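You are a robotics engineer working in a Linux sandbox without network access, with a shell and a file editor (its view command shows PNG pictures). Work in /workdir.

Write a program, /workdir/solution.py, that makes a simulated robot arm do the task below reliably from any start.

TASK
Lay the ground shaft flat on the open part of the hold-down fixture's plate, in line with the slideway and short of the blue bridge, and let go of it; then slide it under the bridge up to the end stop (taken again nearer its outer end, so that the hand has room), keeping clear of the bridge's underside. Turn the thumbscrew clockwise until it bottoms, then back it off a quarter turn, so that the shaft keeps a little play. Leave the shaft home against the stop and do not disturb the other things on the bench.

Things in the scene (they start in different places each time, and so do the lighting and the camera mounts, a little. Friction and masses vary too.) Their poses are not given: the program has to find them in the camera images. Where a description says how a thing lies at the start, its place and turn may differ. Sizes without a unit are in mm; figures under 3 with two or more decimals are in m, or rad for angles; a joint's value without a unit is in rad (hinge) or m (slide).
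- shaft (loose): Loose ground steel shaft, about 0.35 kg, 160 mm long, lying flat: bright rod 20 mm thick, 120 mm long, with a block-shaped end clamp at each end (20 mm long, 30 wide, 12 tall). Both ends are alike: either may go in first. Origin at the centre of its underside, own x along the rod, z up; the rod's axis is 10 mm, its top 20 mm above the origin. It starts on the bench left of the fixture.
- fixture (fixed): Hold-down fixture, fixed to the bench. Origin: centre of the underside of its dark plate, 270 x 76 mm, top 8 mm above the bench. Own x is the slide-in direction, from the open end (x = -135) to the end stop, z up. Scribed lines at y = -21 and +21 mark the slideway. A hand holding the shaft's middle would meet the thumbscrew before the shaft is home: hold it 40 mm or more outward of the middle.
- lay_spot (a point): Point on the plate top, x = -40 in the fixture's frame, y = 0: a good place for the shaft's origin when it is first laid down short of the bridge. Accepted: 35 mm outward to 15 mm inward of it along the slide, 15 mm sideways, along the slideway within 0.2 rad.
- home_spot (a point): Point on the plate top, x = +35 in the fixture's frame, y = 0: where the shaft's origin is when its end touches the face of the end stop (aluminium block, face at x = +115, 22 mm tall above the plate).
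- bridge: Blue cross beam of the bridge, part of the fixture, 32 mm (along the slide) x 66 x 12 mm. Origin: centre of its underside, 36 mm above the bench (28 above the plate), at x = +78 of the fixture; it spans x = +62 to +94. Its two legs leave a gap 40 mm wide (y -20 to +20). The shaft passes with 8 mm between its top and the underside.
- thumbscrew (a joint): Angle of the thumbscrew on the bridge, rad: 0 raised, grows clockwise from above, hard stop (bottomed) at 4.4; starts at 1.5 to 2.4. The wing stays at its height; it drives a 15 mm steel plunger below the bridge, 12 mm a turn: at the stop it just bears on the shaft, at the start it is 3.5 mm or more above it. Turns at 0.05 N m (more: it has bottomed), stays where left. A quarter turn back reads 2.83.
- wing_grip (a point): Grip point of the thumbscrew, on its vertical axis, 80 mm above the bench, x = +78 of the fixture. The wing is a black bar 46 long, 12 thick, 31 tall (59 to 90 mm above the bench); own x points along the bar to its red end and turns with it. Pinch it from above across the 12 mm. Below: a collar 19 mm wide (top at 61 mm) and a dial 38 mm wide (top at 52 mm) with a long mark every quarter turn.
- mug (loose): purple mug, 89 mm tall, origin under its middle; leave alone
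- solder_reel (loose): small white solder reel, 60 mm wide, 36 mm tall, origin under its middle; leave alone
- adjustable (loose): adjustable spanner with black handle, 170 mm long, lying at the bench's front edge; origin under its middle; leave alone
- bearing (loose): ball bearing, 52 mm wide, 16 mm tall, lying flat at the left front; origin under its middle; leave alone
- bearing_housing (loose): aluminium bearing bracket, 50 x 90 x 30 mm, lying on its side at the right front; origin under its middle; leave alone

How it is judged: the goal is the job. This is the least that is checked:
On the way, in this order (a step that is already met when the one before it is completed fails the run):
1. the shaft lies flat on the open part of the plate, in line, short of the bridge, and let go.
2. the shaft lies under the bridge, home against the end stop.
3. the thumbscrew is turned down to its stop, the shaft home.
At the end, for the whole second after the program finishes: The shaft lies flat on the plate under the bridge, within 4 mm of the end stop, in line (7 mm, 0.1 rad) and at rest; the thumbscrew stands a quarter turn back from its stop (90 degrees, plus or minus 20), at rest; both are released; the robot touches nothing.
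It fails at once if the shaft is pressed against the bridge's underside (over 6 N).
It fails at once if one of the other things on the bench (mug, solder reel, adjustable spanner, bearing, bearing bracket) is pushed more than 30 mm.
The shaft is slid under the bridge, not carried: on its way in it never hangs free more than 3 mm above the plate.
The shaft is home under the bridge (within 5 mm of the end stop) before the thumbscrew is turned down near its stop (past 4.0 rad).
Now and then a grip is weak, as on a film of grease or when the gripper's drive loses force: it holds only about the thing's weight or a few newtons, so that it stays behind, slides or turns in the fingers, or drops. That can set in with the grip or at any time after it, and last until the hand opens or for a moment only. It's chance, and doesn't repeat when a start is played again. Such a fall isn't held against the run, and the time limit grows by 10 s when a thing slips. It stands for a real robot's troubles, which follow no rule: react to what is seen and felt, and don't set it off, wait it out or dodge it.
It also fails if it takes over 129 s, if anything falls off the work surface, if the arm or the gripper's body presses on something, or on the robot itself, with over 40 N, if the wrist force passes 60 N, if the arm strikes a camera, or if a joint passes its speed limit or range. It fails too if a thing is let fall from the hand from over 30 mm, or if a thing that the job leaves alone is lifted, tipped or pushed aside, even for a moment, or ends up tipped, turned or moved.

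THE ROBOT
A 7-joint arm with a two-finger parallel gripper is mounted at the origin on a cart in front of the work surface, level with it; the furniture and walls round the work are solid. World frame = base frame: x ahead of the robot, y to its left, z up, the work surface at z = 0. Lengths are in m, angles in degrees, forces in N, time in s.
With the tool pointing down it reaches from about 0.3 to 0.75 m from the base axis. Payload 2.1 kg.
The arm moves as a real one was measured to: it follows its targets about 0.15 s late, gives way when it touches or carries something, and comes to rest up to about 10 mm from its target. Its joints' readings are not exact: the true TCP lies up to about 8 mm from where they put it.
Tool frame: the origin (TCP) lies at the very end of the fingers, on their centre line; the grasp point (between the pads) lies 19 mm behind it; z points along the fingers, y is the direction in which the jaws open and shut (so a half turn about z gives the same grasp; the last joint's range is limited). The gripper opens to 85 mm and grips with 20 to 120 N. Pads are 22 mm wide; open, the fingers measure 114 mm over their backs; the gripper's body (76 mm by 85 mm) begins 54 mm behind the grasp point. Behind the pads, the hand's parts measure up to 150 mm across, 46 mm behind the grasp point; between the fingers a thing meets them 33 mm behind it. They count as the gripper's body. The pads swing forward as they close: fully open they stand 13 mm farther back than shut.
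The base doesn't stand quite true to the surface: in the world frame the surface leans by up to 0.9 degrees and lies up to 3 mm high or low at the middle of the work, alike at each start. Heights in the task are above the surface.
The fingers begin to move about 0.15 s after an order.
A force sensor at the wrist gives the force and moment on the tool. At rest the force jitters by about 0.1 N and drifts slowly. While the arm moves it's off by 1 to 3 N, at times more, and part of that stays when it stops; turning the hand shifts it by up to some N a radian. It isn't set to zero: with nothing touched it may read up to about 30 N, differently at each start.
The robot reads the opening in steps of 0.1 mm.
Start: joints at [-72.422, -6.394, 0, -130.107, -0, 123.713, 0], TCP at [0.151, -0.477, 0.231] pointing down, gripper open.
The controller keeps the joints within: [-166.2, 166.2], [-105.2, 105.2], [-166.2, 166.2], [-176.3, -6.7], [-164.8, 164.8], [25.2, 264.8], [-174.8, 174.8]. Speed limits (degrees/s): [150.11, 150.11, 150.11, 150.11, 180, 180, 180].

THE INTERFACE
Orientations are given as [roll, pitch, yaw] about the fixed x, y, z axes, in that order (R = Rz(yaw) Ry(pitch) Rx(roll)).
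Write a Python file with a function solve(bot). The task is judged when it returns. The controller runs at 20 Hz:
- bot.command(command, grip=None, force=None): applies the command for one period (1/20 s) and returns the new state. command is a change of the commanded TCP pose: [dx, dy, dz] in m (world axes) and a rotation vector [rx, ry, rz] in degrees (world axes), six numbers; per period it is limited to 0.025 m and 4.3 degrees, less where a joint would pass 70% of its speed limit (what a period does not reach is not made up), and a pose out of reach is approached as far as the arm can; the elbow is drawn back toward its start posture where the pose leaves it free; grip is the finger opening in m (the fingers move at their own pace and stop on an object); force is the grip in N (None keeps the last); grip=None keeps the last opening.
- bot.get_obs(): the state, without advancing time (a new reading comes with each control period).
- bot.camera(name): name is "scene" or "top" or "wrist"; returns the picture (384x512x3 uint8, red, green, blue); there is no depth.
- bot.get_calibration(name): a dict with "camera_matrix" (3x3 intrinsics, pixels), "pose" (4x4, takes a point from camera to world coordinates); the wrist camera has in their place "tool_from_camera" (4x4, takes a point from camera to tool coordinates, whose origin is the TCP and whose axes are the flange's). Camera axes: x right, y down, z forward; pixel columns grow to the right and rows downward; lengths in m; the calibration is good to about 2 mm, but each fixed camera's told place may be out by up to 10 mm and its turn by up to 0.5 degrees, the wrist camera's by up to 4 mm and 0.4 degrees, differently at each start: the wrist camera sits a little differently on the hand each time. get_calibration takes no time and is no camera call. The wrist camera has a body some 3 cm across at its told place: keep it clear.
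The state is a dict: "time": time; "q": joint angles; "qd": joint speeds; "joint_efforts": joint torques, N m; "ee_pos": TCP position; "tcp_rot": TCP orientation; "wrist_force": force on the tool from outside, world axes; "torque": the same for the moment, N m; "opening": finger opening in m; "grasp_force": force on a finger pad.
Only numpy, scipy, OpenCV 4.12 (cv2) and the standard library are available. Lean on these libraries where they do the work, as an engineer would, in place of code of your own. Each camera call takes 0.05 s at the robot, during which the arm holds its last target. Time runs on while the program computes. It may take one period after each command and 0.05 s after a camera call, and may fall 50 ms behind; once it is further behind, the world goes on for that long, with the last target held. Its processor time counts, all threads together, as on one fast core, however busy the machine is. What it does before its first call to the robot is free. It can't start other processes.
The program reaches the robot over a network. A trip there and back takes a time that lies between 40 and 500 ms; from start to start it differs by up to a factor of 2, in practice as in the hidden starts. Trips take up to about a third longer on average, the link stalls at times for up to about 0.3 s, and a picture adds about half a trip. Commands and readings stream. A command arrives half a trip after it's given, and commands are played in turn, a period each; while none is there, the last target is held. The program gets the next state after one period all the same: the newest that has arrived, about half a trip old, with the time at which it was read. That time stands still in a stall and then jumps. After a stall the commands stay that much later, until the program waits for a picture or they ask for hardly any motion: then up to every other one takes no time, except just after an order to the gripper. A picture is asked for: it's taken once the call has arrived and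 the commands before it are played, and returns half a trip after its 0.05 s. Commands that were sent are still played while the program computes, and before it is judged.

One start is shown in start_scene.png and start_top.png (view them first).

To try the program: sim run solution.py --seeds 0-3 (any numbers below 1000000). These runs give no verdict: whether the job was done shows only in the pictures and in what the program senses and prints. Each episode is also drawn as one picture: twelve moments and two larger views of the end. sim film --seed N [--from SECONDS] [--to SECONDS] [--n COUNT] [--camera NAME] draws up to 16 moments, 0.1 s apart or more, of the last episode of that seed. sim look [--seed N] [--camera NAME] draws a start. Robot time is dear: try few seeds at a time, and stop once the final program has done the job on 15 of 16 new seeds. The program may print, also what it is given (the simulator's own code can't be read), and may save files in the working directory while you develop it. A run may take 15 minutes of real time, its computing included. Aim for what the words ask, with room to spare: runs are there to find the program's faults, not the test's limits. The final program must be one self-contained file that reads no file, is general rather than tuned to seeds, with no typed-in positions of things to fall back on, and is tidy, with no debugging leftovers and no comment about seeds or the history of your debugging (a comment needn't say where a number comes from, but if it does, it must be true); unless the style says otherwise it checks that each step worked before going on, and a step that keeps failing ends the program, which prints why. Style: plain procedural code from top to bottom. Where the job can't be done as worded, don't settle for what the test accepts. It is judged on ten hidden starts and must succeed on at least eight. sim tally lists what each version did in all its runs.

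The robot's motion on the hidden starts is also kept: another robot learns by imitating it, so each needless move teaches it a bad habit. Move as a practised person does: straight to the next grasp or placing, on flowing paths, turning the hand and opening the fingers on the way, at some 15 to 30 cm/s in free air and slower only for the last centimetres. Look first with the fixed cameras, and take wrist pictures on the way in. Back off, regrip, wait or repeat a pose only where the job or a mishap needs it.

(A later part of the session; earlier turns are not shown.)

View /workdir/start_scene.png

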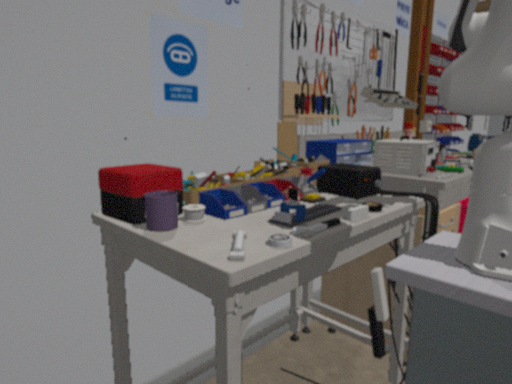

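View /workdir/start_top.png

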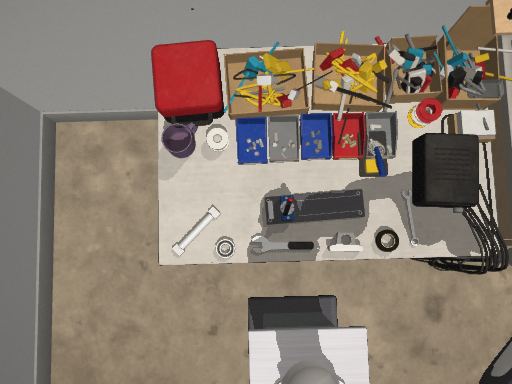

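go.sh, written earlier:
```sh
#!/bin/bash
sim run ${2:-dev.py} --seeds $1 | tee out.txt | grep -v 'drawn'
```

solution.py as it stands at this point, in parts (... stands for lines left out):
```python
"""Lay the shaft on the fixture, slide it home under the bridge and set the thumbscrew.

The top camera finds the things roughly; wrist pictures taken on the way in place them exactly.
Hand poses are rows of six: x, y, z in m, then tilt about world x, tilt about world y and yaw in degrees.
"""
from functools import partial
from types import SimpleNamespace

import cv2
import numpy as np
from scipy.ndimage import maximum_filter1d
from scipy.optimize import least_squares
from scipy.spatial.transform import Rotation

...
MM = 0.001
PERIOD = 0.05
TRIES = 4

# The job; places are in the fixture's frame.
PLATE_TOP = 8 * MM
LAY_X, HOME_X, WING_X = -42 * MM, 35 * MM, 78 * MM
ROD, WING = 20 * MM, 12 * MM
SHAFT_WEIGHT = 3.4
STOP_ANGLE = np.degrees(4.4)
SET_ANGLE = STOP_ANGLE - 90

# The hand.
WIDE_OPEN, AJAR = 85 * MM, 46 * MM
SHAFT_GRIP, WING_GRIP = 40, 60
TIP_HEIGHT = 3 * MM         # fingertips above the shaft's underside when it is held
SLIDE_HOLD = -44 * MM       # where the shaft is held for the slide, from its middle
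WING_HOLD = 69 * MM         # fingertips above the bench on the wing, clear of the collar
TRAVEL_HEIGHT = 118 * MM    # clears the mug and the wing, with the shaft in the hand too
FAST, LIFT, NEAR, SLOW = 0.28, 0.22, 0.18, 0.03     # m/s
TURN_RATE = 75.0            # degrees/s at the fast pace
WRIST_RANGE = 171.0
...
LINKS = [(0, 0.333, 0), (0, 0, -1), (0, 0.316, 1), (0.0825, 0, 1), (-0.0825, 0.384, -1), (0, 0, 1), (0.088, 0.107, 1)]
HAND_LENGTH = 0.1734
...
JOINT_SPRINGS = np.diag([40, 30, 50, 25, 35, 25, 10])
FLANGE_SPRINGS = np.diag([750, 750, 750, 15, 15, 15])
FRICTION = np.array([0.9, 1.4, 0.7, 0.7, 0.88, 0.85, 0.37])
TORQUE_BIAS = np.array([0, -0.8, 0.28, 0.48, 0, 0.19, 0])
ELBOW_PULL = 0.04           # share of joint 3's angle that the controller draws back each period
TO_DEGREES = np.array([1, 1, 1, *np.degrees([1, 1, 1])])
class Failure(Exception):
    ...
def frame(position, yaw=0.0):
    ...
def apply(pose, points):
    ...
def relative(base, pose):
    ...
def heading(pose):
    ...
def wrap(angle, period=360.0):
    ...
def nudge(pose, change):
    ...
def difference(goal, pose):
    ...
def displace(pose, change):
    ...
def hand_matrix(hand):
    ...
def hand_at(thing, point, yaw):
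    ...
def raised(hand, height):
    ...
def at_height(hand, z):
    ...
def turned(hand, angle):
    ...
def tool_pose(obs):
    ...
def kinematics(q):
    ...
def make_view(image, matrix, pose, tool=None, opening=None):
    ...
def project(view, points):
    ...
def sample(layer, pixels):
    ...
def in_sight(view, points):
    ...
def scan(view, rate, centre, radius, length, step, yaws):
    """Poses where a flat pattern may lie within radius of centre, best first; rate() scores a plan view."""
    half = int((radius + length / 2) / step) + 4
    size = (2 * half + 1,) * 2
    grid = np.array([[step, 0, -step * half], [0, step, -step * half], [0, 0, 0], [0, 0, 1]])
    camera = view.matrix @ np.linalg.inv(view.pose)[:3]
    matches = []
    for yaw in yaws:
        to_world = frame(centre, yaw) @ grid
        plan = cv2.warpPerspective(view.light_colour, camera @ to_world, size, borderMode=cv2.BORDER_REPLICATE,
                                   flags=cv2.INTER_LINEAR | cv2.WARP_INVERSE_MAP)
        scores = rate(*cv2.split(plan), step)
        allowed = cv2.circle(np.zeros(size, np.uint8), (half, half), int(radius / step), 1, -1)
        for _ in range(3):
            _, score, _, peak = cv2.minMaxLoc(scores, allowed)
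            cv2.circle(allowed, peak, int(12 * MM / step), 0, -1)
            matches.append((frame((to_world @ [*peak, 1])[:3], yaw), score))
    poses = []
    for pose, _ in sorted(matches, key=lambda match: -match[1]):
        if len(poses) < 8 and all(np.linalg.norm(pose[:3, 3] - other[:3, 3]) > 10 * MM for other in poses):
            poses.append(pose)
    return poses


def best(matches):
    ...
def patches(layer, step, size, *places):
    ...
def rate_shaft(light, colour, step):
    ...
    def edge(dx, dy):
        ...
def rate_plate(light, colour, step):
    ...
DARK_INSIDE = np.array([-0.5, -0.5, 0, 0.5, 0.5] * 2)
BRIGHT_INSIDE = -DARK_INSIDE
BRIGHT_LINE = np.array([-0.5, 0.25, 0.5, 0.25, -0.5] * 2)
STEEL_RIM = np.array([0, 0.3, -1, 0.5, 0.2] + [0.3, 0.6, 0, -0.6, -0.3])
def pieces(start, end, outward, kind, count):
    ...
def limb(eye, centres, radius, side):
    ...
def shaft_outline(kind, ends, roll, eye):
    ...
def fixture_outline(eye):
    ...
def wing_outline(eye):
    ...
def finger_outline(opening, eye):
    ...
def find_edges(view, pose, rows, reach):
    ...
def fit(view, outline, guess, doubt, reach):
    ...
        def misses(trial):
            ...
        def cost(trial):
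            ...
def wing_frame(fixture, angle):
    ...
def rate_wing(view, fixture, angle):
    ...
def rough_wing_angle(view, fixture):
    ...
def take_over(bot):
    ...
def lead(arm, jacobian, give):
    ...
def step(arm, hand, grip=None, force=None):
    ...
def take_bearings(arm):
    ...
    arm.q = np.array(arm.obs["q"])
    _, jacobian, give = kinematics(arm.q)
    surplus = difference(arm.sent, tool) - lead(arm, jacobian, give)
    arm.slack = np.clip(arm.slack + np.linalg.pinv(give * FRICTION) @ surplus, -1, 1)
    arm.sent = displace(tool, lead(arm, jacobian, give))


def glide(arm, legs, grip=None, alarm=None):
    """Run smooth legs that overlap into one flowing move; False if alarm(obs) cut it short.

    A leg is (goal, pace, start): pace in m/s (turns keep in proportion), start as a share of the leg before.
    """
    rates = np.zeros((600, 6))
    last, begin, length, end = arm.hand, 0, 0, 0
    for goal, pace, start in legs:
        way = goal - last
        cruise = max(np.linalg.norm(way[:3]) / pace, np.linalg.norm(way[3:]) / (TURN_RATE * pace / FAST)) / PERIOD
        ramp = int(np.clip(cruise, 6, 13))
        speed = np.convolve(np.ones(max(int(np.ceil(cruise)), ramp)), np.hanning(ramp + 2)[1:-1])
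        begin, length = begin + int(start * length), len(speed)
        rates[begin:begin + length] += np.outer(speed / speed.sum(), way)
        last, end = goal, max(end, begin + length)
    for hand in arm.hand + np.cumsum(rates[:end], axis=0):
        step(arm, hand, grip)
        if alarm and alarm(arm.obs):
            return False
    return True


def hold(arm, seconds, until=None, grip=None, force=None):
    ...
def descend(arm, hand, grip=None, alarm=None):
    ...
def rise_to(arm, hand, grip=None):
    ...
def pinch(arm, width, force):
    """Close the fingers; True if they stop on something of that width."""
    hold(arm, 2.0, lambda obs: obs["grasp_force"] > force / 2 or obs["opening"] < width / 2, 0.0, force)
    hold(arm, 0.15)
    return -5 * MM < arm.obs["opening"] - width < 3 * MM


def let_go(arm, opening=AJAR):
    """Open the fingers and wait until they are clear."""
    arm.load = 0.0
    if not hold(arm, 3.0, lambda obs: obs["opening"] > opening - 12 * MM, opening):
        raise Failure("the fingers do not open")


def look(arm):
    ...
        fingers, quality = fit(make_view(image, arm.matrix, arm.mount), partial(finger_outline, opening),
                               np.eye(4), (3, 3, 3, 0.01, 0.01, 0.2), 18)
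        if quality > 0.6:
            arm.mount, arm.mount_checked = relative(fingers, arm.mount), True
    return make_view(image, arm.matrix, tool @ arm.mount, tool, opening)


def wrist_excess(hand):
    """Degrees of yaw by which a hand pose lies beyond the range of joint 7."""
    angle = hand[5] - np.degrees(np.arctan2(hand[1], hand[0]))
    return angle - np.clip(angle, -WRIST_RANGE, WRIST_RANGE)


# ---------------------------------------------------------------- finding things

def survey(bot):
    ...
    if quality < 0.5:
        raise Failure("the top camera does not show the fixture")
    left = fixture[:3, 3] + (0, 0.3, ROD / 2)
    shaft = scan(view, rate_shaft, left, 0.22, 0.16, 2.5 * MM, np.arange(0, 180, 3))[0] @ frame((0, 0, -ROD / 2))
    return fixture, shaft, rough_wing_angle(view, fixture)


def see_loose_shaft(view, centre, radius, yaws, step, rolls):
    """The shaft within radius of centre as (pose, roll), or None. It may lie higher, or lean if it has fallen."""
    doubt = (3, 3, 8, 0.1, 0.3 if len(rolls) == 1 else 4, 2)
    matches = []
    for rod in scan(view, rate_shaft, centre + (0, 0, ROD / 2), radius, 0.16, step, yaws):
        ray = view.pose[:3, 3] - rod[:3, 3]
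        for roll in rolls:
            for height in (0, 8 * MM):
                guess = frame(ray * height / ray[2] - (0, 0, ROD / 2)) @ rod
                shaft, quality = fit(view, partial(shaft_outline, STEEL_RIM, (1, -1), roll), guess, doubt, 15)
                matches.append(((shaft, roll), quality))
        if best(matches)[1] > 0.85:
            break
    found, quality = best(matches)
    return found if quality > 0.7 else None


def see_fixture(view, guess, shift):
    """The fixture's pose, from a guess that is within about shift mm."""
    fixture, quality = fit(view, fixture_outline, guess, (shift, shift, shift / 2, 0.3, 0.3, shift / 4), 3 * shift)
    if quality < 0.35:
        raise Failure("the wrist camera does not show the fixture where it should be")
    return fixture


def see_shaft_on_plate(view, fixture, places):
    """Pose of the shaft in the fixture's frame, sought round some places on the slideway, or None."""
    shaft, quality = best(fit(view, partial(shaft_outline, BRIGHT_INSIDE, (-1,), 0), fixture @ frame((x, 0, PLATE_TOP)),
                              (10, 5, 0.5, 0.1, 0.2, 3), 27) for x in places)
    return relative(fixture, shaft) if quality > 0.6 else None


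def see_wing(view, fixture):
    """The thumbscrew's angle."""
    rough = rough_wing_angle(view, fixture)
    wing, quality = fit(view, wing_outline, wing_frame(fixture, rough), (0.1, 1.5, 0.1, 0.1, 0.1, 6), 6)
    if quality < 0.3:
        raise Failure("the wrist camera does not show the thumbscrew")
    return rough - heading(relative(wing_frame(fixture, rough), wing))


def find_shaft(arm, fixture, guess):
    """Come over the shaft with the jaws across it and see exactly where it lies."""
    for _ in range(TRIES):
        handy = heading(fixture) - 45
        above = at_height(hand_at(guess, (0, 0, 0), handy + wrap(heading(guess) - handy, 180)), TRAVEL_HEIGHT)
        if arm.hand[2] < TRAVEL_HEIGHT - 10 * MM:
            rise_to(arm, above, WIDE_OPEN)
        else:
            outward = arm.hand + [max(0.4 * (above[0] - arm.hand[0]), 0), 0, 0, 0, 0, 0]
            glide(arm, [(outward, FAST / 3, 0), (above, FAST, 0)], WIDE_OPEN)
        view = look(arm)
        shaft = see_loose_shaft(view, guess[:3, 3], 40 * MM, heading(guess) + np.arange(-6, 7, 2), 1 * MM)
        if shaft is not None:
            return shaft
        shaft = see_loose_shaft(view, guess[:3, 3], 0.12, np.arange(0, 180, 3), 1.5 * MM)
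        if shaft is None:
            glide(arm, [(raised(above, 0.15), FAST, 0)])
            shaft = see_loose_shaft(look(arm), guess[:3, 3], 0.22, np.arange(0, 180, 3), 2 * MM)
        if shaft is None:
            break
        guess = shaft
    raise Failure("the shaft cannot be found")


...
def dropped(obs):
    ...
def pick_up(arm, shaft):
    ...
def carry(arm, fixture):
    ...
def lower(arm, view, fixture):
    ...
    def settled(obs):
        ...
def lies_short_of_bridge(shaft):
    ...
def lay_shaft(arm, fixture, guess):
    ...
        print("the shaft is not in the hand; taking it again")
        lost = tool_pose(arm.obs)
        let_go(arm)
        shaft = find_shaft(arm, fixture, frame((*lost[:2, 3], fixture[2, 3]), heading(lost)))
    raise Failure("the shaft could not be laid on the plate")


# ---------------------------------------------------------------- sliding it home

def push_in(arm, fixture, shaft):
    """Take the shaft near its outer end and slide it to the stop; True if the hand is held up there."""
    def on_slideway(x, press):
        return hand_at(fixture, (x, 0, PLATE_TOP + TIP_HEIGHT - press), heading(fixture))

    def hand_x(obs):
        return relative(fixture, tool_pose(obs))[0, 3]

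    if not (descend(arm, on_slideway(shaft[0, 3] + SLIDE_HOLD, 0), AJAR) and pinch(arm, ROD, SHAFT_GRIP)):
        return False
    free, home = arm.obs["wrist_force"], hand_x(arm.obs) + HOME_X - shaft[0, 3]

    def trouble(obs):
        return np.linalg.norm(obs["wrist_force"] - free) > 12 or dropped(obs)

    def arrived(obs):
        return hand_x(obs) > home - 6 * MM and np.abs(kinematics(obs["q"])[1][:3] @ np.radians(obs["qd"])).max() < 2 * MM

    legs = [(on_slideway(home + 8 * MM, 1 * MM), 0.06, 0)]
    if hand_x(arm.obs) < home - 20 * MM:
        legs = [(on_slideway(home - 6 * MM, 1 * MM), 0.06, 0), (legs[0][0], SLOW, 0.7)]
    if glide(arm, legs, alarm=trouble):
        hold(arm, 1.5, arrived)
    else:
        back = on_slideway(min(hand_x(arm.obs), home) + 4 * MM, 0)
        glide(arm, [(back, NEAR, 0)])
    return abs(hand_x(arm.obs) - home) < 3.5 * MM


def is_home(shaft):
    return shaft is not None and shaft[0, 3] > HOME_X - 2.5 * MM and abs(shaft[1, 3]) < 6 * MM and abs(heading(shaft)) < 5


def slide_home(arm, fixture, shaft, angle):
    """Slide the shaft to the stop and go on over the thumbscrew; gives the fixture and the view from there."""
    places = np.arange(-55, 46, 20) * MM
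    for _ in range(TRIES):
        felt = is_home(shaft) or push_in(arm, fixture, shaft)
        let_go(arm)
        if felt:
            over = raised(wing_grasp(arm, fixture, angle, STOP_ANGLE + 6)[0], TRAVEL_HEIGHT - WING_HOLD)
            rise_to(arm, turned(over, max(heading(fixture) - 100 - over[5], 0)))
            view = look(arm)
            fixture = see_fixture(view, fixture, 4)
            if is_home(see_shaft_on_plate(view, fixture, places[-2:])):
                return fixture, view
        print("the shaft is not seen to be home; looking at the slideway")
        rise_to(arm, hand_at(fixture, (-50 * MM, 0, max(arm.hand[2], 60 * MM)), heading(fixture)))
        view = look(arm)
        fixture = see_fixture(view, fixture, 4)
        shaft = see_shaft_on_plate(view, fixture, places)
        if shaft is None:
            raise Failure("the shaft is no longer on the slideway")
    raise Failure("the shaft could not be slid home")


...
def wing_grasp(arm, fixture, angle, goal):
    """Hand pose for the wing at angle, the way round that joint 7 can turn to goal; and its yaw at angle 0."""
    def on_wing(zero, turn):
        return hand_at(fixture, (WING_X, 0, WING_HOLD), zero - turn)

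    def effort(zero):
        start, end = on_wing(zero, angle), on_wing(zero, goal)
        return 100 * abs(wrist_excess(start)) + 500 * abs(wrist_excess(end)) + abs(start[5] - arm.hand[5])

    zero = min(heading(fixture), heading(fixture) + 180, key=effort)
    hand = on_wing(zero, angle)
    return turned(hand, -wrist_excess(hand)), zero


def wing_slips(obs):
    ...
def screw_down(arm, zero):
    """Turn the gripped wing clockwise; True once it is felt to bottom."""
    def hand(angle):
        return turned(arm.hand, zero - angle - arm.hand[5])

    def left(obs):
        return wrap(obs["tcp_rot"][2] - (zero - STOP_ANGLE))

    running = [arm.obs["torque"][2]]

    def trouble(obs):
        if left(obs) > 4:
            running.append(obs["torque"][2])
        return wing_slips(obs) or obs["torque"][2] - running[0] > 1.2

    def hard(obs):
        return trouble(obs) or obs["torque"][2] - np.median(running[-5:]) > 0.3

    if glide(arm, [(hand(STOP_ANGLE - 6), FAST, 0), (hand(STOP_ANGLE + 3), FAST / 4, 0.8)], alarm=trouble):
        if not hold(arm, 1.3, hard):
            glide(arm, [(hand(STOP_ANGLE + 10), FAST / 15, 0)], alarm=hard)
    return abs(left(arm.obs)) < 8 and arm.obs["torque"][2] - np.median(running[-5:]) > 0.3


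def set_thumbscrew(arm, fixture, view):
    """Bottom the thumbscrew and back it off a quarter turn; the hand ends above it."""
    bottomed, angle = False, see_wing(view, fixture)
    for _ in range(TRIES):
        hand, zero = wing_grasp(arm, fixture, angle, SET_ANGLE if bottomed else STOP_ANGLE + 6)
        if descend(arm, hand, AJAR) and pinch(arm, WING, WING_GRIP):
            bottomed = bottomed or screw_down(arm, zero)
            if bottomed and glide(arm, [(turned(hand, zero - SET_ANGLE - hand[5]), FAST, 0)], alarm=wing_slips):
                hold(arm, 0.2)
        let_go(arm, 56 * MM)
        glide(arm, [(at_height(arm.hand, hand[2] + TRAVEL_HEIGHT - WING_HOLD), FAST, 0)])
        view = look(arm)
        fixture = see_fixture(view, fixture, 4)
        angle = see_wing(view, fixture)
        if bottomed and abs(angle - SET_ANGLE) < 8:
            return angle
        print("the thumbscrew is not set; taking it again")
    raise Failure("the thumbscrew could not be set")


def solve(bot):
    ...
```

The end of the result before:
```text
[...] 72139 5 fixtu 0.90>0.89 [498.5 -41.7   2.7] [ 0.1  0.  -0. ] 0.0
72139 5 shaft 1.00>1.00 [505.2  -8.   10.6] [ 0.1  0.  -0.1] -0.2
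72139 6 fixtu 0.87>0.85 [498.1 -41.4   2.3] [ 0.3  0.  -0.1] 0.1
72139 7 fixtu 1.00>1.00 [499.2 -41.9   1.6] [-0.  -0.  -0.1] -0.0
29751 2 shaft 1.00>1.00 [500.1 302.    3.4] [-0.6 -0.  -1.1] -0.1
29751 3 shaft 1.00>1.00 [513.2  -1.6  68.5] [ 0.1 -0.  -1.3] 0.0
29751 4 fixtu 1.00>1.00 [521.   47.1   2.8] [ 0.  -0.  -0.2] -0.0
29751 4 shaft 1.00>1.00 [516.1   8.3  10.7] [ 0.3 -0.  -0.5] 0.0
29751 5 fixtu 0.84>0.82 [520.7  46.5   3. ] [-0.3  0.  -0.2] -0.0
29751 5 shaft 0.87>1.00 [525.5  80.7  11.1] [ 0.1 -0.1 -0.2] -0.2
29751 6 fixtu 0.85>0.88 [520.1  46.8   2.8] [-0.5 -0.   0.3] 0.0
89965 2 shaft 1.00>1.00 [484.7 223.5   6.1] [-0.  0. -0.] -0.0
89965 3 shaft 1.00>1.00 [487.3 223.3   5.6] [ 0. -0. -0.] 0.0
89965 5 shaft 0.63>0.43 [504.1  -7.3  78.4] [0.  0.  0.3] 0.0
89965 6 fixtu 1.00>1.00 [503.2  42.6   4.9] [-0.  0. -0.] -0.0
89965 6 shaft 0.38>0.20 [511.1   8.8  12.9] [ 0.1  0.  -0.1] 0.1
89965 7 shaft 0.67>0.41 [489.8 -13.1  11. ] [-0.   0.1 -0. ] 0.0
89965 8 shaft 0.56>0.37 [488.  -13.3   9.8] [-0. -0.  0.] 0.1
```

```bash
cd /workdir; python3 - <<'E'
s=open('solution.py').read()
def r(a,b):
    global s
    assert a in s,a
    s=s.replace(a,b)
def rep(a,b,new):
    global s
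    i=s.index(a);j=s.index(b,i) if b else len(s);s=s[:i]+new+s[j:]
r("SHAFT_WEIGHT = 3.4\n","SHAFT_WEIGHT = 3.4\nROLLS = (0, 90, -90, 146, -146)     # turns about its rod at which a fallen shaft can come to rest\n")
rep('def glide(','def let_go','''def glide(arm, legs, alarm=None):
    """Run smooth legs that overlap into one flowing move; False if alarm(obs) cut it short.

    A leg is (goal, pace, start) and, if wanted, a finger opening. The pace is in m/s, and turns keep
    in proportion; the leg begins when the share start of the one before has gone by.
    """
    rates, grips = np.zeros((1000, 6)), {}
    last, begin, length, end = arm.hand, 0, 0, 0
    for goal, pace, start, *opening in legs:
        way = goal - last
        cruise = max(np.linalg.norm(way[:3]) / pace, np.linalg.norm(way[3:]) / (TURN_RATE * pace / FAST)) / PERIOD
        ramp = int(np.clip(cruise, 6, 13))
        speed = np.convolve(np.ones(max(int(np.ceil(cruise)), ramp)), np.hanning(ramp + 2)[1:-1])
        begin, length = begin + int(start * length), len(speed)
        rates[begin:begin + length] += np.outer(speed / speed.sum(), way)
        last, end = goal, max(end, begin + length)
        if opening:
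            grips[begin] = opening[0]
    for tick, hand in enumerate(arm.hand + np.cumsum(rates[:end], axis=0)):
        step(arm, hand, grips.get(tick))
        if alarm and alarm(arm.obs):
            return False
    return True


def hold(arm, seconds, until=None, grip=None, force=None):
    """Stay in place for some seconds; True as soon as until(obs) holds."""
    for _ in range(round(seconds / PERIOD)):
        step(arm, arm.hand, grip, force)
        if until and until(arm.obs):
            return True
    return False


def descend(arm, hand, opening=None, alarm=None):
    """Line up over a pose on the way down to it; False if the hand meets something or alarm(obs) holds."""
    free = arm.obs["wrist_force"]
    way = hand - arm.hand
    aside = np.linalg.norm(way[:2]) > 30 * MM or np.linalg.norm(way[3:]) > 12
    legs = [(at_height(hand, arm.hand[2]), FAST if aside else NEAR, 0),
            (at_height(hand, min(arm.hand[2], hand[2] + 12 * MM)), NEAR, 0.7 if aside else 0, opening),
            (hand, SLOW, 0.6 if way[2] < -20 * MM else 0)]
    return glide(arm, legs, lambda obs: np.linalg.norm(obs["wrist_force"] - free) > 12 or (alarm and alarm(obs)))


def rise_to(arm, hand, opening=None):
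    """Go straight up to the height of a pose and on to it."""
    glide(arm, [(at_height(arm.hand, hand[2]), LIFT, 0), (hand, FAST, 0.55, opening)])


def pinch(arm, width, force):
    """Close the fingers; True if they are firm on something of that width. A weak grip is taken anew."""
    for _ in range(2):
        hold(arm, 1.5, lambda obs: obs["grasp_force"] > force / 2 or obs["opening"] < width + 1 * MM, 0.0, force)
        hold(arm, 0.15)
        if not -5 * MM < arm.obs["opening"] - width < 3 * MM:
            return False
        if hold(arm, 0.3, lambda obs: obs["grasp_force"] > force / 2):
            return True
        print("the grip is weak; taking it again")
        let_go(arm)
    return False


''')
rep('def see_loose_shaft','def see_shaft_on_plate','''def see_loose_shaft(view, centre, radius, yaws, step, rolls):
    """The shaft within radius of centre as (pose, roll), or None. It may lie level or lean on something."""
    rods = scan(view, rate_shaft, centre + (0, 0, ROD / 2), radius, 0.16, step, yaws)
    matches = []
    for lean, rod in product((0.3, 5), rods):
        ray = view.pose[:3, 3] - rod[:3, 3]
        for roll, height in product(rolls, (0, 8 * MM)):
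            guess = frame(ray * height / ray[2] - (0, 0, ROD / 2)) @ rod
            shaft, quality = fit(view, partial(shaft_outline, STEEL_RIM, (1, -1), roll), guess,
                                 (3, 3, 8, 0.1, lean, 2), 15)
            matches.append(((shaft, roll), quality - 0.03 * (roll != 0) - 0.01 * lean))
        if best(matches)[1] > 0.88 - 0.01 * lean:
            break
    found, quality = best(matches)
    return found if quality > 0.7 else None


def see_fixture(view, guess, shift):
    """The fixture's pose, from a guess that should be within about shift mm."""
    matches = []
    for x, y in product((0, 18 * MM, -18 * MM), repeat=2):
        matches.append(fit(view, fixture_outline, guess @ frame((x, y, 0)),
                           (shift, shift, shift / 2, 0.3, 0.3, shift / 4), 3 * shift))
        if matches[0][1] > 0.65:
            break
    fixture, quality = best(matches)
    if quality < 0.4:
        raise Failure("the wrist camera does not show the fixture where it should be")
    return fixture


''')
rep('def find_shaft','# ---------------------------------------------------------------- sliding','''def across(guess, roll, fixture):
    """Hand pose at travel height with the jaws across the shaft.

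    A flat shaft is taken the way round that needs least turning; a rolled one so that it is righted
    by leaning the hand toward the robot, where the bench is low.
    """
    if roll:
        middle = np.degrees(np.arctan2(guess[1, 3], guess[0, 3]))
        yaw = middle + wrap(heading(guess) + 180 * (roll < 0) - middle)
    else:
        middle = heading(fixture) - 45
        yaw = middle + wrap(heading(guess) - middle, 180)
    return within_wrist_range(at_height(hand_at(guess, (0, 0, 0), yaw), TRAVEL_HEIGHT))


def find_shaft(arm, fixture, guess, rolls):
    """Come over the shaft and see exactly how it lies: its pose, with x along the hand's, and its roll."""
    roll = 0
    for _ in range(TRIES):
        above = across(guess, roll, fixture)
        if arm.hand[2] < TRAVEL_HEIGHT - 10 * MM:
            rise_to(arm, above, WIDE_OPEN)
        else:
            outward = arm.hand + [max(0.4 * (above[0] - arm.hand[0]), 0), 0, 0, 0, 0, 0]
            glide(arm, [(outward, FAST / 3, 0), (above, FAST, 0, WIDE_OPEN)])
        view = look(arm)
        found = (see_loose_shaft(view, guess[:3, 3], 40 * MM, above[5] + np.arange(-8, 9, 2), 1 * MM, rolls)
                 or see_loose_shaft(view, guess[:3, 3], 0.12, above[5] + np.arange(-90, 90, 3), 1.5 * MM, rolls))
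        if found and found[1] >= 0 and np.linalg.norm(found[0][:2, 3] - above[:2]) < 60 * MM:
            return found
        if not found:
            glide(arm, [(raised(above, 0.15), FAST, 0)])
            found = see_loose_shaft(look(arm), guess[:3, 3], 0.22, np.arange(0, 180, 3), 2 * MM, rolls)
        if not found:
            break
        guess, roll = found
    raise Failure("the shaft cannot be found")


# ---------------------------------------------------------------- laying the shaft on the plate

def dropped(obs):
    return obs["opening"] < ROD - 7 * MM


def on_rod(shaft, yaw, lean=0.0):
    """Hand pose that holds the middle of the rod, leaning by some degrees about it."""
    tilt = lean * shaft[:3, 0]
    tips = Rotation.from_rotvec(tilt, degrees=True).apply((0, 0, TIP_HEIGHT - ROD / 2))
    return np.r_[apply(shaft, (0, 0, ROD / 2)) + tips, tilt[:2], yaw]


def pick_up(arm, shaft, roll):
    """Grip the rod's middle; True if it is between the fingers."""
    hand = on_rod(shaft, arm.hand[5] + wrap(heading(shaft) - arm.hand[5]), 8 if roll else 0)
    return descend(arm, within_wrist_range(hand), AJAR) and pinch(arm, ROD, SHAFT_GRIP)


def carry(arm, fixture):
    """Lift the shaft and bring it over the open part of the plate; False if it is lost on the way."""
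    arm.load = SHAFT_WEIGHT
    over = hand_at(fixture, (LAY_X - 3 * MM, 0, TRAVEL_HEIGHT), heading(fixture))
    legs = [(at_height(arm.hand, over[2]), LIFT, 0), (over, FAST, 0.65), (raised(over, -45 * MM), NEAR, 0.8)]
    return glide(arm, legs, dropped)


def lower(arm, view, fixture):
    """Lower the shaft onto the slideway until the plate bears it; False if it is lost."""
    in_hand = view.tool @ np.diag([1, -1, -1, 1]) @ frame((0, 0, -TIP_HEIGHT))
    held, quality = fit(view, partial(shaft_outline, BRIGHT_INSIDE, (-1,), 0), in_hand, (10, 1, 2, 0.1, 2, 0.5), 30)
    offset = relative(in_hand, held)[0, 3] if quality > 0.5 else 0.0
    laden = arm.obs["wrist_force"][2]

    def settled(obs):
        return obs["wrist_force"][2] > laden + 0.7 * SHAFT_WEIGHT or dropped(obs)

    if descend(arm, on_rod(fixture @ frame((LAY_X - offset, 0, PLATE_TOP)), heading(fixture)), alarm=dropped):
        arm.load = 0.0
        if not hold(arm, 1.3, lambda obs: obs["ee_pos"][2] < arm.hand[2] + 6 * MM and settled(obs)):
            if glide(arm, [(raised(arm.hand, -15 * MM), 0.008, 0)], settled):
                raise Failure("the shaft does not meet the plate")
    return not dropped(arm.obs)


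def roll_over(arm, fixture):
    """Set a rolled shaft down on the plate with the hand leaning, so that it settles one face nearer flat."""
    descend(arm, on_rod(fixture @ frame((LAY_X, -4 * MM, PLATE_TOP + 12 * MM)), heading(fixture), -45), alarm=dropped)
    let_go(arm, 36 * MM)
    back = -60 * MM * hand_matrix(arm.hand)[:3, 2]
    glide(arm, [(arm.hand + [*back, 0, 0, 0], NEAR, 0)])


def step_back_and_check(arm, fixture):
    """Let go and move toward the outer end; gives the fixture and, if it lies right, the shaft in its frame."""
    let_go(arm)
    glide(arm, [(hand_at(fixture, (LAY_X + SLIDE_HOLD, 0, PLATE_TOP + 15 * MM), heading(fixture)), NEAR, 0)])
    view = look(arm)
    fixture = see_fixture(view, fixture, 4)
    shaft = see_shaft_on_plate(view, fixture, [LAY_X])
    right = (shaft is not None and -65 * MM < shaft[0, 3] < -28 * MM and abs(shaft[1, 3]) < 10 * MM
             and abs(heading(shaft)) < 7)
    return fixture, shaft if right else None


def lay_shaft(arm, fixture, guess):
    """Lay the shaft on the slideway and let go; gives the fixture's pose and the shaft's in its frame."""
    shaft, roll = find_shaft(arm, fixture, guess, ROLLS[:1])
    top_camera_error = shaft[:3, 3] - guess[:3, 3]
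    if np.linalg.norm(top_camera_error) < 50 * MM:
        fixture = frame(top_camera_error) @ fixture
    for tries_left in reversed(range(TRIES + 2)):
        guess = None
        if pick_up(arm, shaft, roll) and carry(arm, fixture):
            view = look(arm)
            fixture = see_fixture(view, fixture, 12)
            if roll:
                roll_over(arm, fixture)
                guess = fixture @ frame((LAY_X, 0, PLATE_TOP))
            elif lower(arm, view, fixture):
                fixture, laid = step_back_and_check(arm, fixture)
                if laid is not None:
                    return fixture, laid
                guess = fixture @ frame((LAY_X, 0, PLATE_TOP))
        if guess is None:
            guess = frame((*arm.obs["ee_pos"][:2], fixture[2, 3]), arm.obs["tcp_rot"][2])
            arm.load = 0.0
            if arm.hand[2] < 50 * MM:
                let_go(arm)
        if tries_left:
            print("the shaft does not lie flat on the slideway yet; taking it again")
            shaft, roll = find_shaft(arm, fixture, guess, ROLLS)
    raise Failure("the shaft could not be laid on the plate")


''')
r('''def wrist_excess(hand):''','''def wrist_excess(hand):''')
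r('''    return angle - np.clip(angle, -WRIST_RANGE, WRIST_RANGE)
''','''    return angle - np.clip(angle, -WRIST_RANGE, WRIST_RANGE)


def within_wrist_range(hand):
    return turned(hand, -wrist_excess(hand))
''')
r('''    hand = on_wing(zero, angle)
    return turned(hand, -wrist_excess(hand)), zero''','''    return within_wrist_range(on_wing(zero, angle)), zero''')
r("from functools import partial\n","from functools import partial\nfrom itertools import product\n")
r("len(poses) < 8","len(poses) < 6")
r('''        felt = is_home(shaft) or push_in(arm, fixture, shaft)
        let_go(arm)
''','''        seen = is_home(shaft)
        felt = seen or push_in(arm, fixture, shaft)
        let_go(arm)
''')
r("if is_home(see_shaft_on_plate(view, fixture, places[-2:])):","if seen or is_home(see_shaft_on_plate(view, fixture, [HOME_X])):")
r("HOME_X - 2.5 * MM","HOME_X - 3 * MM")
r('''    if glide(arm, [(hand(STOP_ANGLE - 6), FAST, 0), (hand''','''    nearly = max(STOP_ANGLE - 6, zero - arm.hand[5])
    if glide(arm, [(hand(nearly), FAST, 0), (hand''')
r("[(turned(hand, zero - SET_ANGLE - hand[5]), FAST, 0)], alarm=wing_slips)","[(turned(hand, zero - SET_ANGLE - hand[5]), FAST, 0)], wing_slips)")
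s=s.replace("alarm=trouble","trouble").replace("alarm=hard","hard")
open('solution.py','w').write(s)
E
mk(){ cat solution.py wrap.py > $1; echo "FAULT=$2" >> $1; }
mk devA.py "{2:(38,'slide'),4:(45,'wing')}"; ./go.sh 8 devA.py
mk devB.py "{1:(58,'drop')}"; ./go.sh 7 devB.py
```

```text
seed 8: ran (48.45 s, 0.57 s of it while the program computed)
  peaks (forces smoothed over 0.04 s; joint_speed as a share of its limit): {'wrist_N': 11.69, 'joint_speed': 0.45}
  printed:
    fault 2 slide 306
    the shaft is not seen to be home; looking at the slideway
    fault 4 wing 596
    the thumbscrew is not set; taking it again
    done: the shaft is home and the thumbscrew stands 89 degrees back from its stop
    tag 17468
1 run
seed 7: ran (39.05 s, 0.72 s of it while the program computed)
  peaks (forces smoothed over 0.04 s; joint_speed as a share of its limit): {'wrist_N': 11.54, 'joint_speed': 0.46}
  printed:
    fault 1 drop 160
    the shaft does not lie flat on the slideway yet; taking it again
    done: the shaft is home and the thumbscrew stands 90 degrees back from its stop
    tag 45259
1 run
```

View /workdir/m.png

```bash
cd /workdir; ls -t pics | head -2; python3 rep.py 17468|cut -c1-130; python3 rep.py 45259|cut -c1-130; cp pics/$(ls -t pics | head -1) m2.png
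```

View /workdir/m2.png

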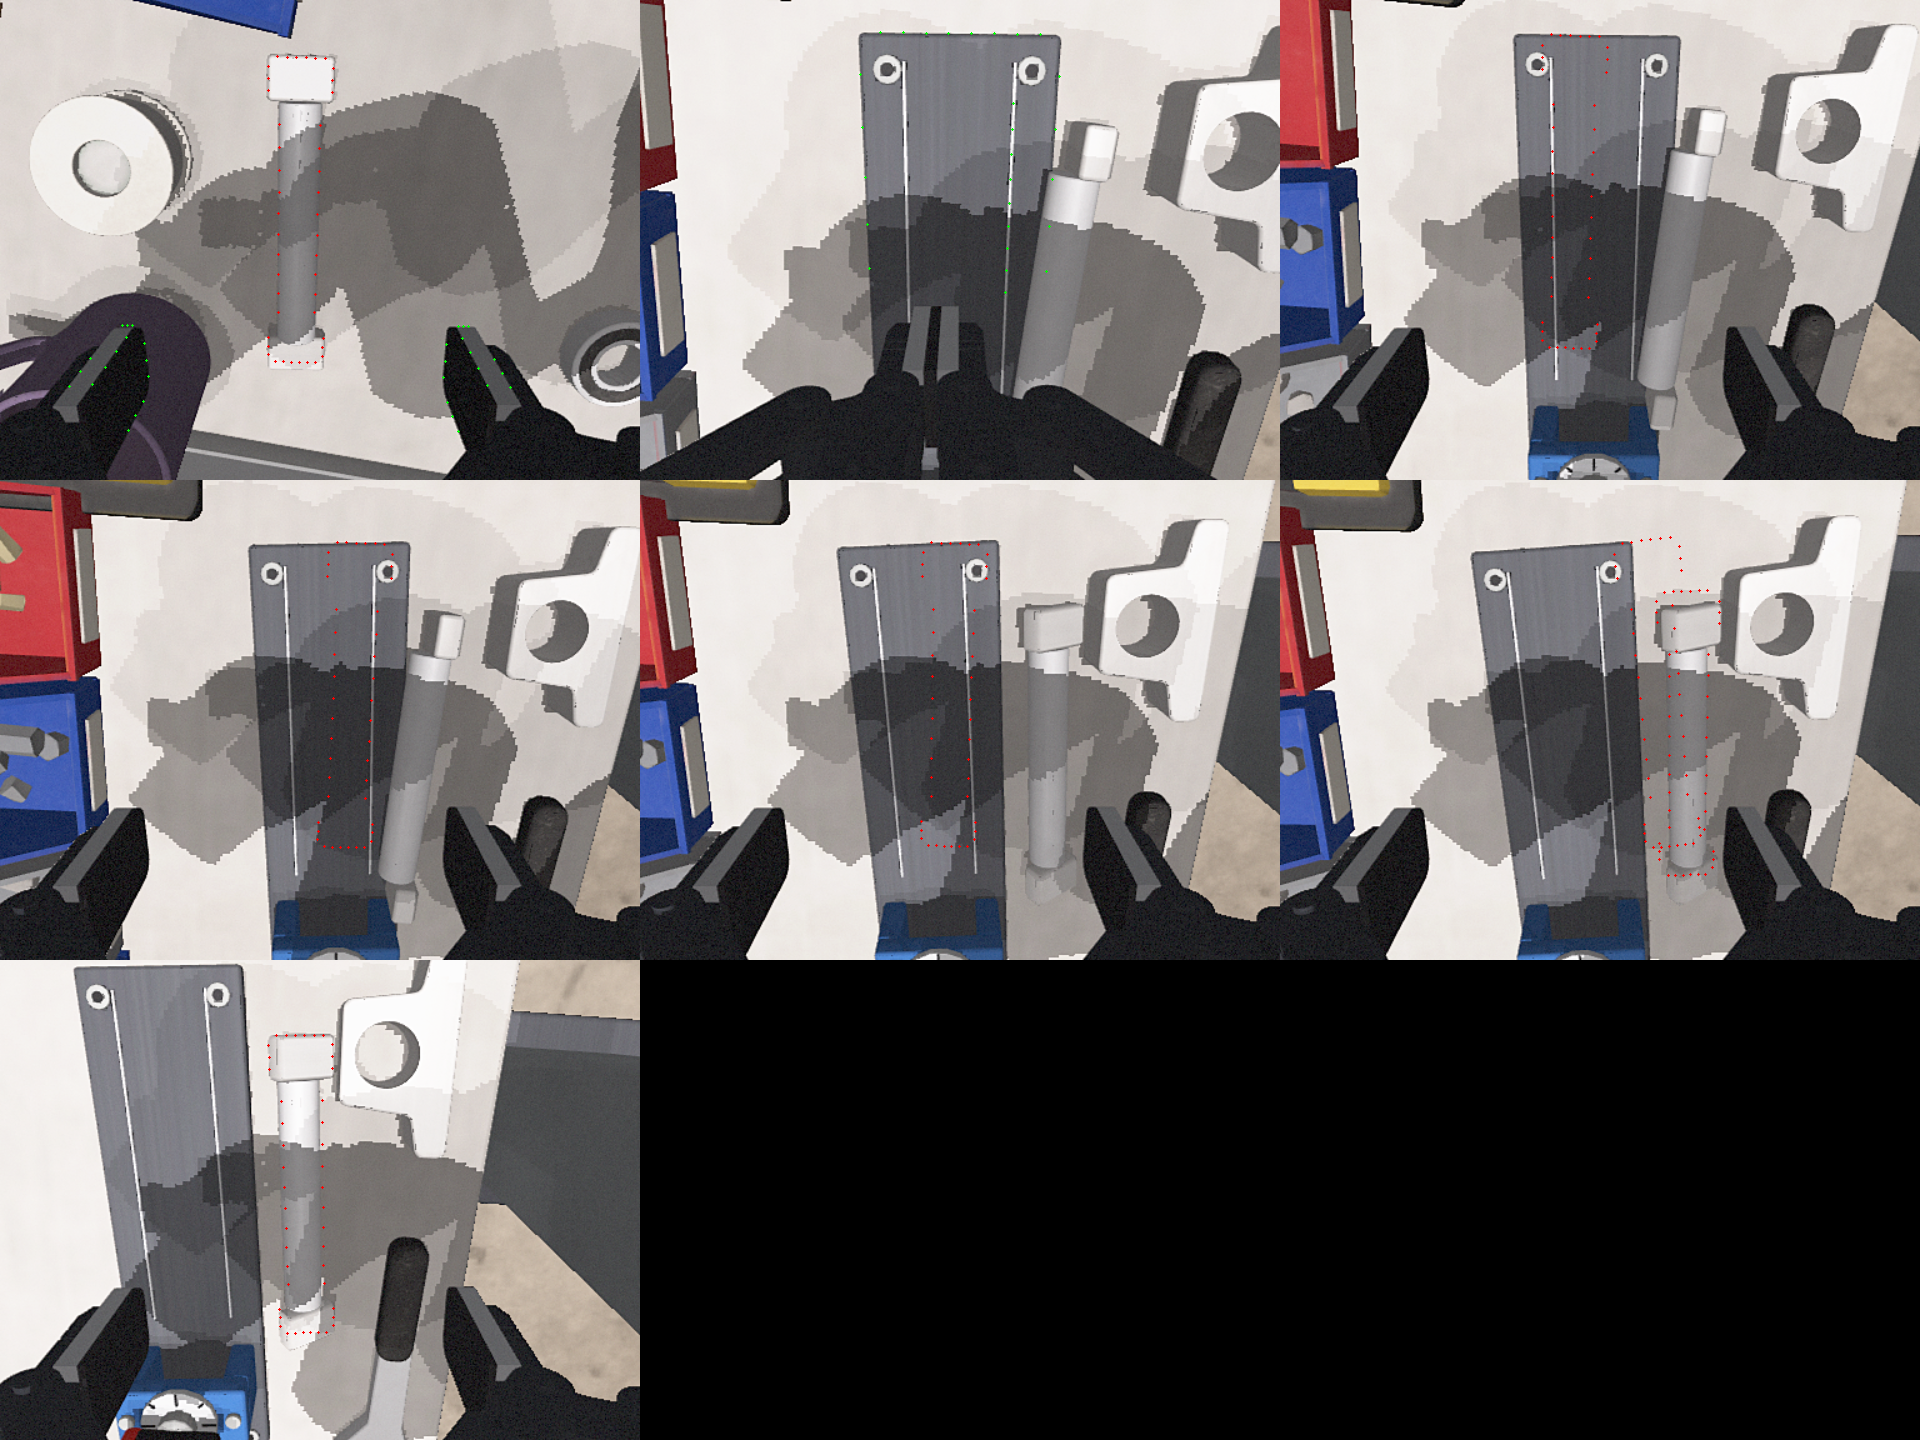

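```text
film_13_7.png
film_12_8.png
0 0 fixture q=0.95 [496.4  -3.4   0.1] [ 0.  -0.  97.2] moved [-4.7 -1.2  0.1]
0 0 fixture q=0.73 [496.3  -3.8   0.1] [ -0.   -0.  -82.4] moved [5.  1.  0.1]
1 78 finger_ q=1.00 [ 1.5  0.5 -1.3] [0.  0.  0.3] moved [ 1.5  0.5 -1.3]
2 78 shaft_o q=1.00 [544.3 299.    7.3] [ 0.  -0.1 55.8] moved [-2.4 -0.2  7.2]
2 78 shaft_o q=1.00 [544.3 298.9   7.5] [ 0.  -0.1 55.8] moved [ 0.4 -0.3 -0.6]
3 184 fixture q=1.00 [503.3  -1.4   5. ] [ 0.  -0.  96.8] moved [-2.3 -2.5 -2.2]
3 184 shaft_o q=1.00 [506.7 -45.   72.7] [-0.4  4.  96.6] moved [-0.2 -0.2 -1.7]
4 254 fixture q=1.00 [502.7  -0.5   4.9] [ 0.  -0.1 96.9] moved [ 1.   0.5 -0.1]
4 254 shaft_o q=1.00 [508.2 -43.7  13.1] [ 0.  -0.1 97.1] moved [-1.5 -0.2  0.2]
5 382 fixture q=1.00 [503.   -1.1   5.1] [ 0.  -0.2 96.9] moved [-0.6 -0.2  0.2]
5 382 shaft_o q=0.25 [520.  -53.2  12.9] [ 0.  -0.2 96.5] moved [  1.2 -10.6  -0. ]
5 382 shaft_o q=0.20 [507.8 -36.7  13.1] [ 0.  -0.2 97.6] moved [-1.  -0.6  0.1]
5 382 shaft_o q=1.00 [503.8  -5.   13.2] [ 0.  -0.2 97.3] moved [11.  -0.3  0.1]
5 382 shaft_o q=1.00 [503.4  -2.7  13.1] [ 0.  -0.2 97.3] moved [-6.6 -0.3  0. ]
5 382 shaft_o q=0.42 [500.4  21.   13.2] [ 0.  -0.2 97.4] moved [-2.7 -0.1  0. ]
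5 382 shaft_o q=0.76 [495.8  55.2  13.3] [ 0.  -0.2 97.5] moved [11.7  0.3 -0. ]
6 532 fixture q=0.90 [502.2  -0.1   4.9] [-0.1 -0.  96.9] moved [ 1.1  0.6 -0.2]
6 532 shaft_o q=1.00 [498.6  34.2  12.9] [-0.1 -0.  98.4] moved [-0.5 -0.6 -0. ]
6 532 wing_ou q=1.00 [492.8  77.4   4.9] [ 0.  -0.1  5.6] moved [ 0.  0. -0.]
7 639 fixture q=0.87 [502.3   0.1   4.6] [-0.7 -0.  96.7] moved [ 0.2 -0.1 -0.3]
7 639 wing_ou q=0.94 [493.2  77.6   4.6] [  0.6  -0.2 -60.2] moved [-0.  0. -0.]
8 824 fixture q=0.91 [502.4   0.1   4.9] [-0.7 -0.  96.9] moved [-0.1 -0.   0.3]
8 824 wing_ou q=1.00 [493.1  77.5   5. ] [  0.7  -0.2 -65.9] moved [-0.   0.1 -0. ]
grip 119 7.6 err(tool) [-0.9 -0.  -1.2  0.   0.1 -0.1] dF [ 0.2 -0.  -0.9] op 18.4
free 232 13.9 err(tool) [-0.5 -0.1 -0.4 -0.  -0.  -0. ] dF [-0.4 -0.2  0.3] op 18.4
grip 282 17.0 err(tool) [-0.2 -0.5 -0.   0.   0.   0. ] dF [ 0.  -0.4 -0.2] op 18.4
free 317 18.8 err(tool) [-37.1   0.7  -1.2   0.   -0.2  -0.2] dF [ 0.7 -1.1 -0.2] op 19.5
grip 418 24.6 err(tool) [-0.5 -0.5 -0.5  0.   0.   0. ] dF [-0.4  0.2  1.1] op 18.2
free 476 27.5 err(tool) [-4.7  0.8 -1.3 -0.1 -0.3 -0. ] dF [ 0.3 -3.  -1.3] op 19.7
grip 567 32.8 err(tool) [-0.7  0.2 -0.5  0.  -0.1  0. ] dF [ 2.4  0.1 -5.5] op 10.8
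free 607 34.9 err(tool) [ -0.7   0.9  -0.6  -0.1  -0.2 -43.9] dF [0.3 1.  1.8] op 10.8
grip 689 39.6 err(tool) [ 0.3  1.4  0.  -0.1 -0.  -0. ] dF [ 3.8 -0.1 -5.7] op 10.8
free 801 45.1 err(tool) [ 0.3  0.1 -0.3  0.3 -0.1  0.5] dF [ 3.4 -0.2 -4.2] op 10.8
0 0 fixture q=0.93 [488.2 -21.1   0. ] [-0.  -0.  94.9] moved [-4.5 -2.2  0. ]
0 0 fixture q=0.72 [488.  -20.9   0. ] [ -0.   -0.  -84.9] moved [4.2 1.9 0. ]
1 76 finger_ q=0.92 [ 0.6  0.1 -1. ] [0.  0.  0.2] moved [ 0.6  0.1 -1. ]
2 76 shaft_o q=0.94 [587.2 261.    5.4] [  0.   -0.2 100.6] moved [-1.4  0.4  5.4]
2 76 shaft_o q=1.00 [587.2 260.6   6.4] [  0.   -0.2 100.6] moved [ 0.9  0.1 -1.7]
3 180 fixture q=1.00 [490.6 -23.1   4.6] [-0.   0.  94.6] moved [-1.9  3.5 -1.8]
3 180 shaft_o q=0.35 [495.8 -73.1  77.4] [-0.6  0.2 93.8] moved [-6.1  3.8 -0.3]
4 205 shaft_o q=0.98 [500.2 -50.5  11.9] [ 0.  -0.  91.8] moved [ 1.1 -0.5  7.3]
4 205 shaft_o q=0.98 [500.2 -50.5  12. ] [ 0.  -0.1 91.8] moved [ 4.2 -0.5 -0.6]
4 205 shaft_o q=0.46 [500.6 -49.9   5.7] [ 0.   0.1 91.3] moved [ 1.7 -0.9  1.1]
4 205 shaft_o q=0.35 [500.3 -50.7  16.8] [ 0.  -0.1 91. ] moved [ 4.  -0.6  4.2]
4 205 shaft_o q=0.51 [500.6 -49.9   5.4] [-0.   0.1 91.1] moved [ 1.7 -0.8  0.8]
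4 205 shaft_o q=0.51 [500.5 -50.    6. ] [-0.   0.1 91.3] moved [ 4.7 -0.8 -6.6]
4 205 shaft_o q=0.84 [500.8 -50.7   7.1] [ 0.   0.  91.2] moved [ 0.9 -1.1  2.5]
4 205 shaft_o q=0.83 [500.8 -50.8   9.8] [ 0.   0.  91.1] moved [ 3.8 -1.1 -2.8]
4 205 shaft_o q=0.81 [499.7 -50.6   5.4] [-0.  -0.  92.1] moved [1.  0.  0.8]
4 205 shaft_o q=0.90 [499.5 -51.   11.4] [-0.  -0.1 92.1] moved [ 3.8  0.2 -1.2]
5 286 fixture q=1.00 [490.8 -23.    5. ] [-0.  -0.  94.7] moved [ 0.  -0.3  0.4]
5 286 shaft_o q=1.00 [495.4 -68.2  69.3] [-0.3  1.1 94.7] moved [ 1.  -0.2 -0.6]
6 351 fixture q=1.00 [489.9 -22.    5. ] [-0.  -0.1 94.8] moved [ 1.1  0.8 -0. ]
6 351 shaft_o q=1.00 [494.  -62.4  13.5] [-0.  -0.1 94.9] moved [ 1.4 -0.7  0.6]
7 493 fixture q=0.88 [490.4 -22.6   5.7] [-0.2  0.2 94.7] moved [-0.6 -0.4  0.7]
7 493 shaft_o q=1.00 [488.6  12.2  13.6] [-0.2  0.2 95.5] moved [-0.2 -1.1 -0. ]
7 493 wing_ou q=1.00 [483.9  55.1   5.5] [-0.1 -0.2  0.6] moved [ 0. -0. -0.]
8 668 fixture q=0.91 [488.9 -22.6   5.1] [-0.4  0.1 94.7] moved [ 0.1  1.5 -0.6]
8 668 wing_ou q=1.00 [482.3  55.1   4.9] [  0.3  -0.3 -67.8] moved [ 0.  -0.1 -0. ]
grip 115 7.1 err(tool) [-0.6 -1.3 -1.5 -0.   0.1 -0. ] dF [ 0.2  0.2 -0.7] op 18.4
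free 168 9.7 err(tool) [ 48.8  21.2 -25.8   0.5  -0.2  -0.7] dF [-0.1  0.4 -4.5] op 18.4
grip 244 14.8 err(tool) [-0.7  0.1 -0.1  0.  -0.2 -0.1] dF [ 1.  -0.4 -2.1] op 18.4
free 330 19.5 err(tool) [-0.4  0.1  0.9  0.1 -0.1 -0. ] dF [-0.2  0.  -0.8] op 18.4
grip 378 22.3 err(tool) [ 0.6 -0.9  0.8  0.  -0.  -0.1] dF [ 0.2  0.  -0.8] op 18.4
free 437 25.3 err(tool) [-4.6  1.3 -0.6 -0.2 -0.2 -0. ] dF [ 0.5 -3.6  0.8] op 18.4
grip 526 30.1 err(tool) [-0.5  0.2  0.4 -0.  -0.  -0. ] dF [ 2.4 -0.  -5.3] op 10.8
free 645 36.1 err(tool) [-1.1  0.3  0.1  0.1 -0.2  0.4] dF [-0.3 -0.5  1.9] op 10.8
```

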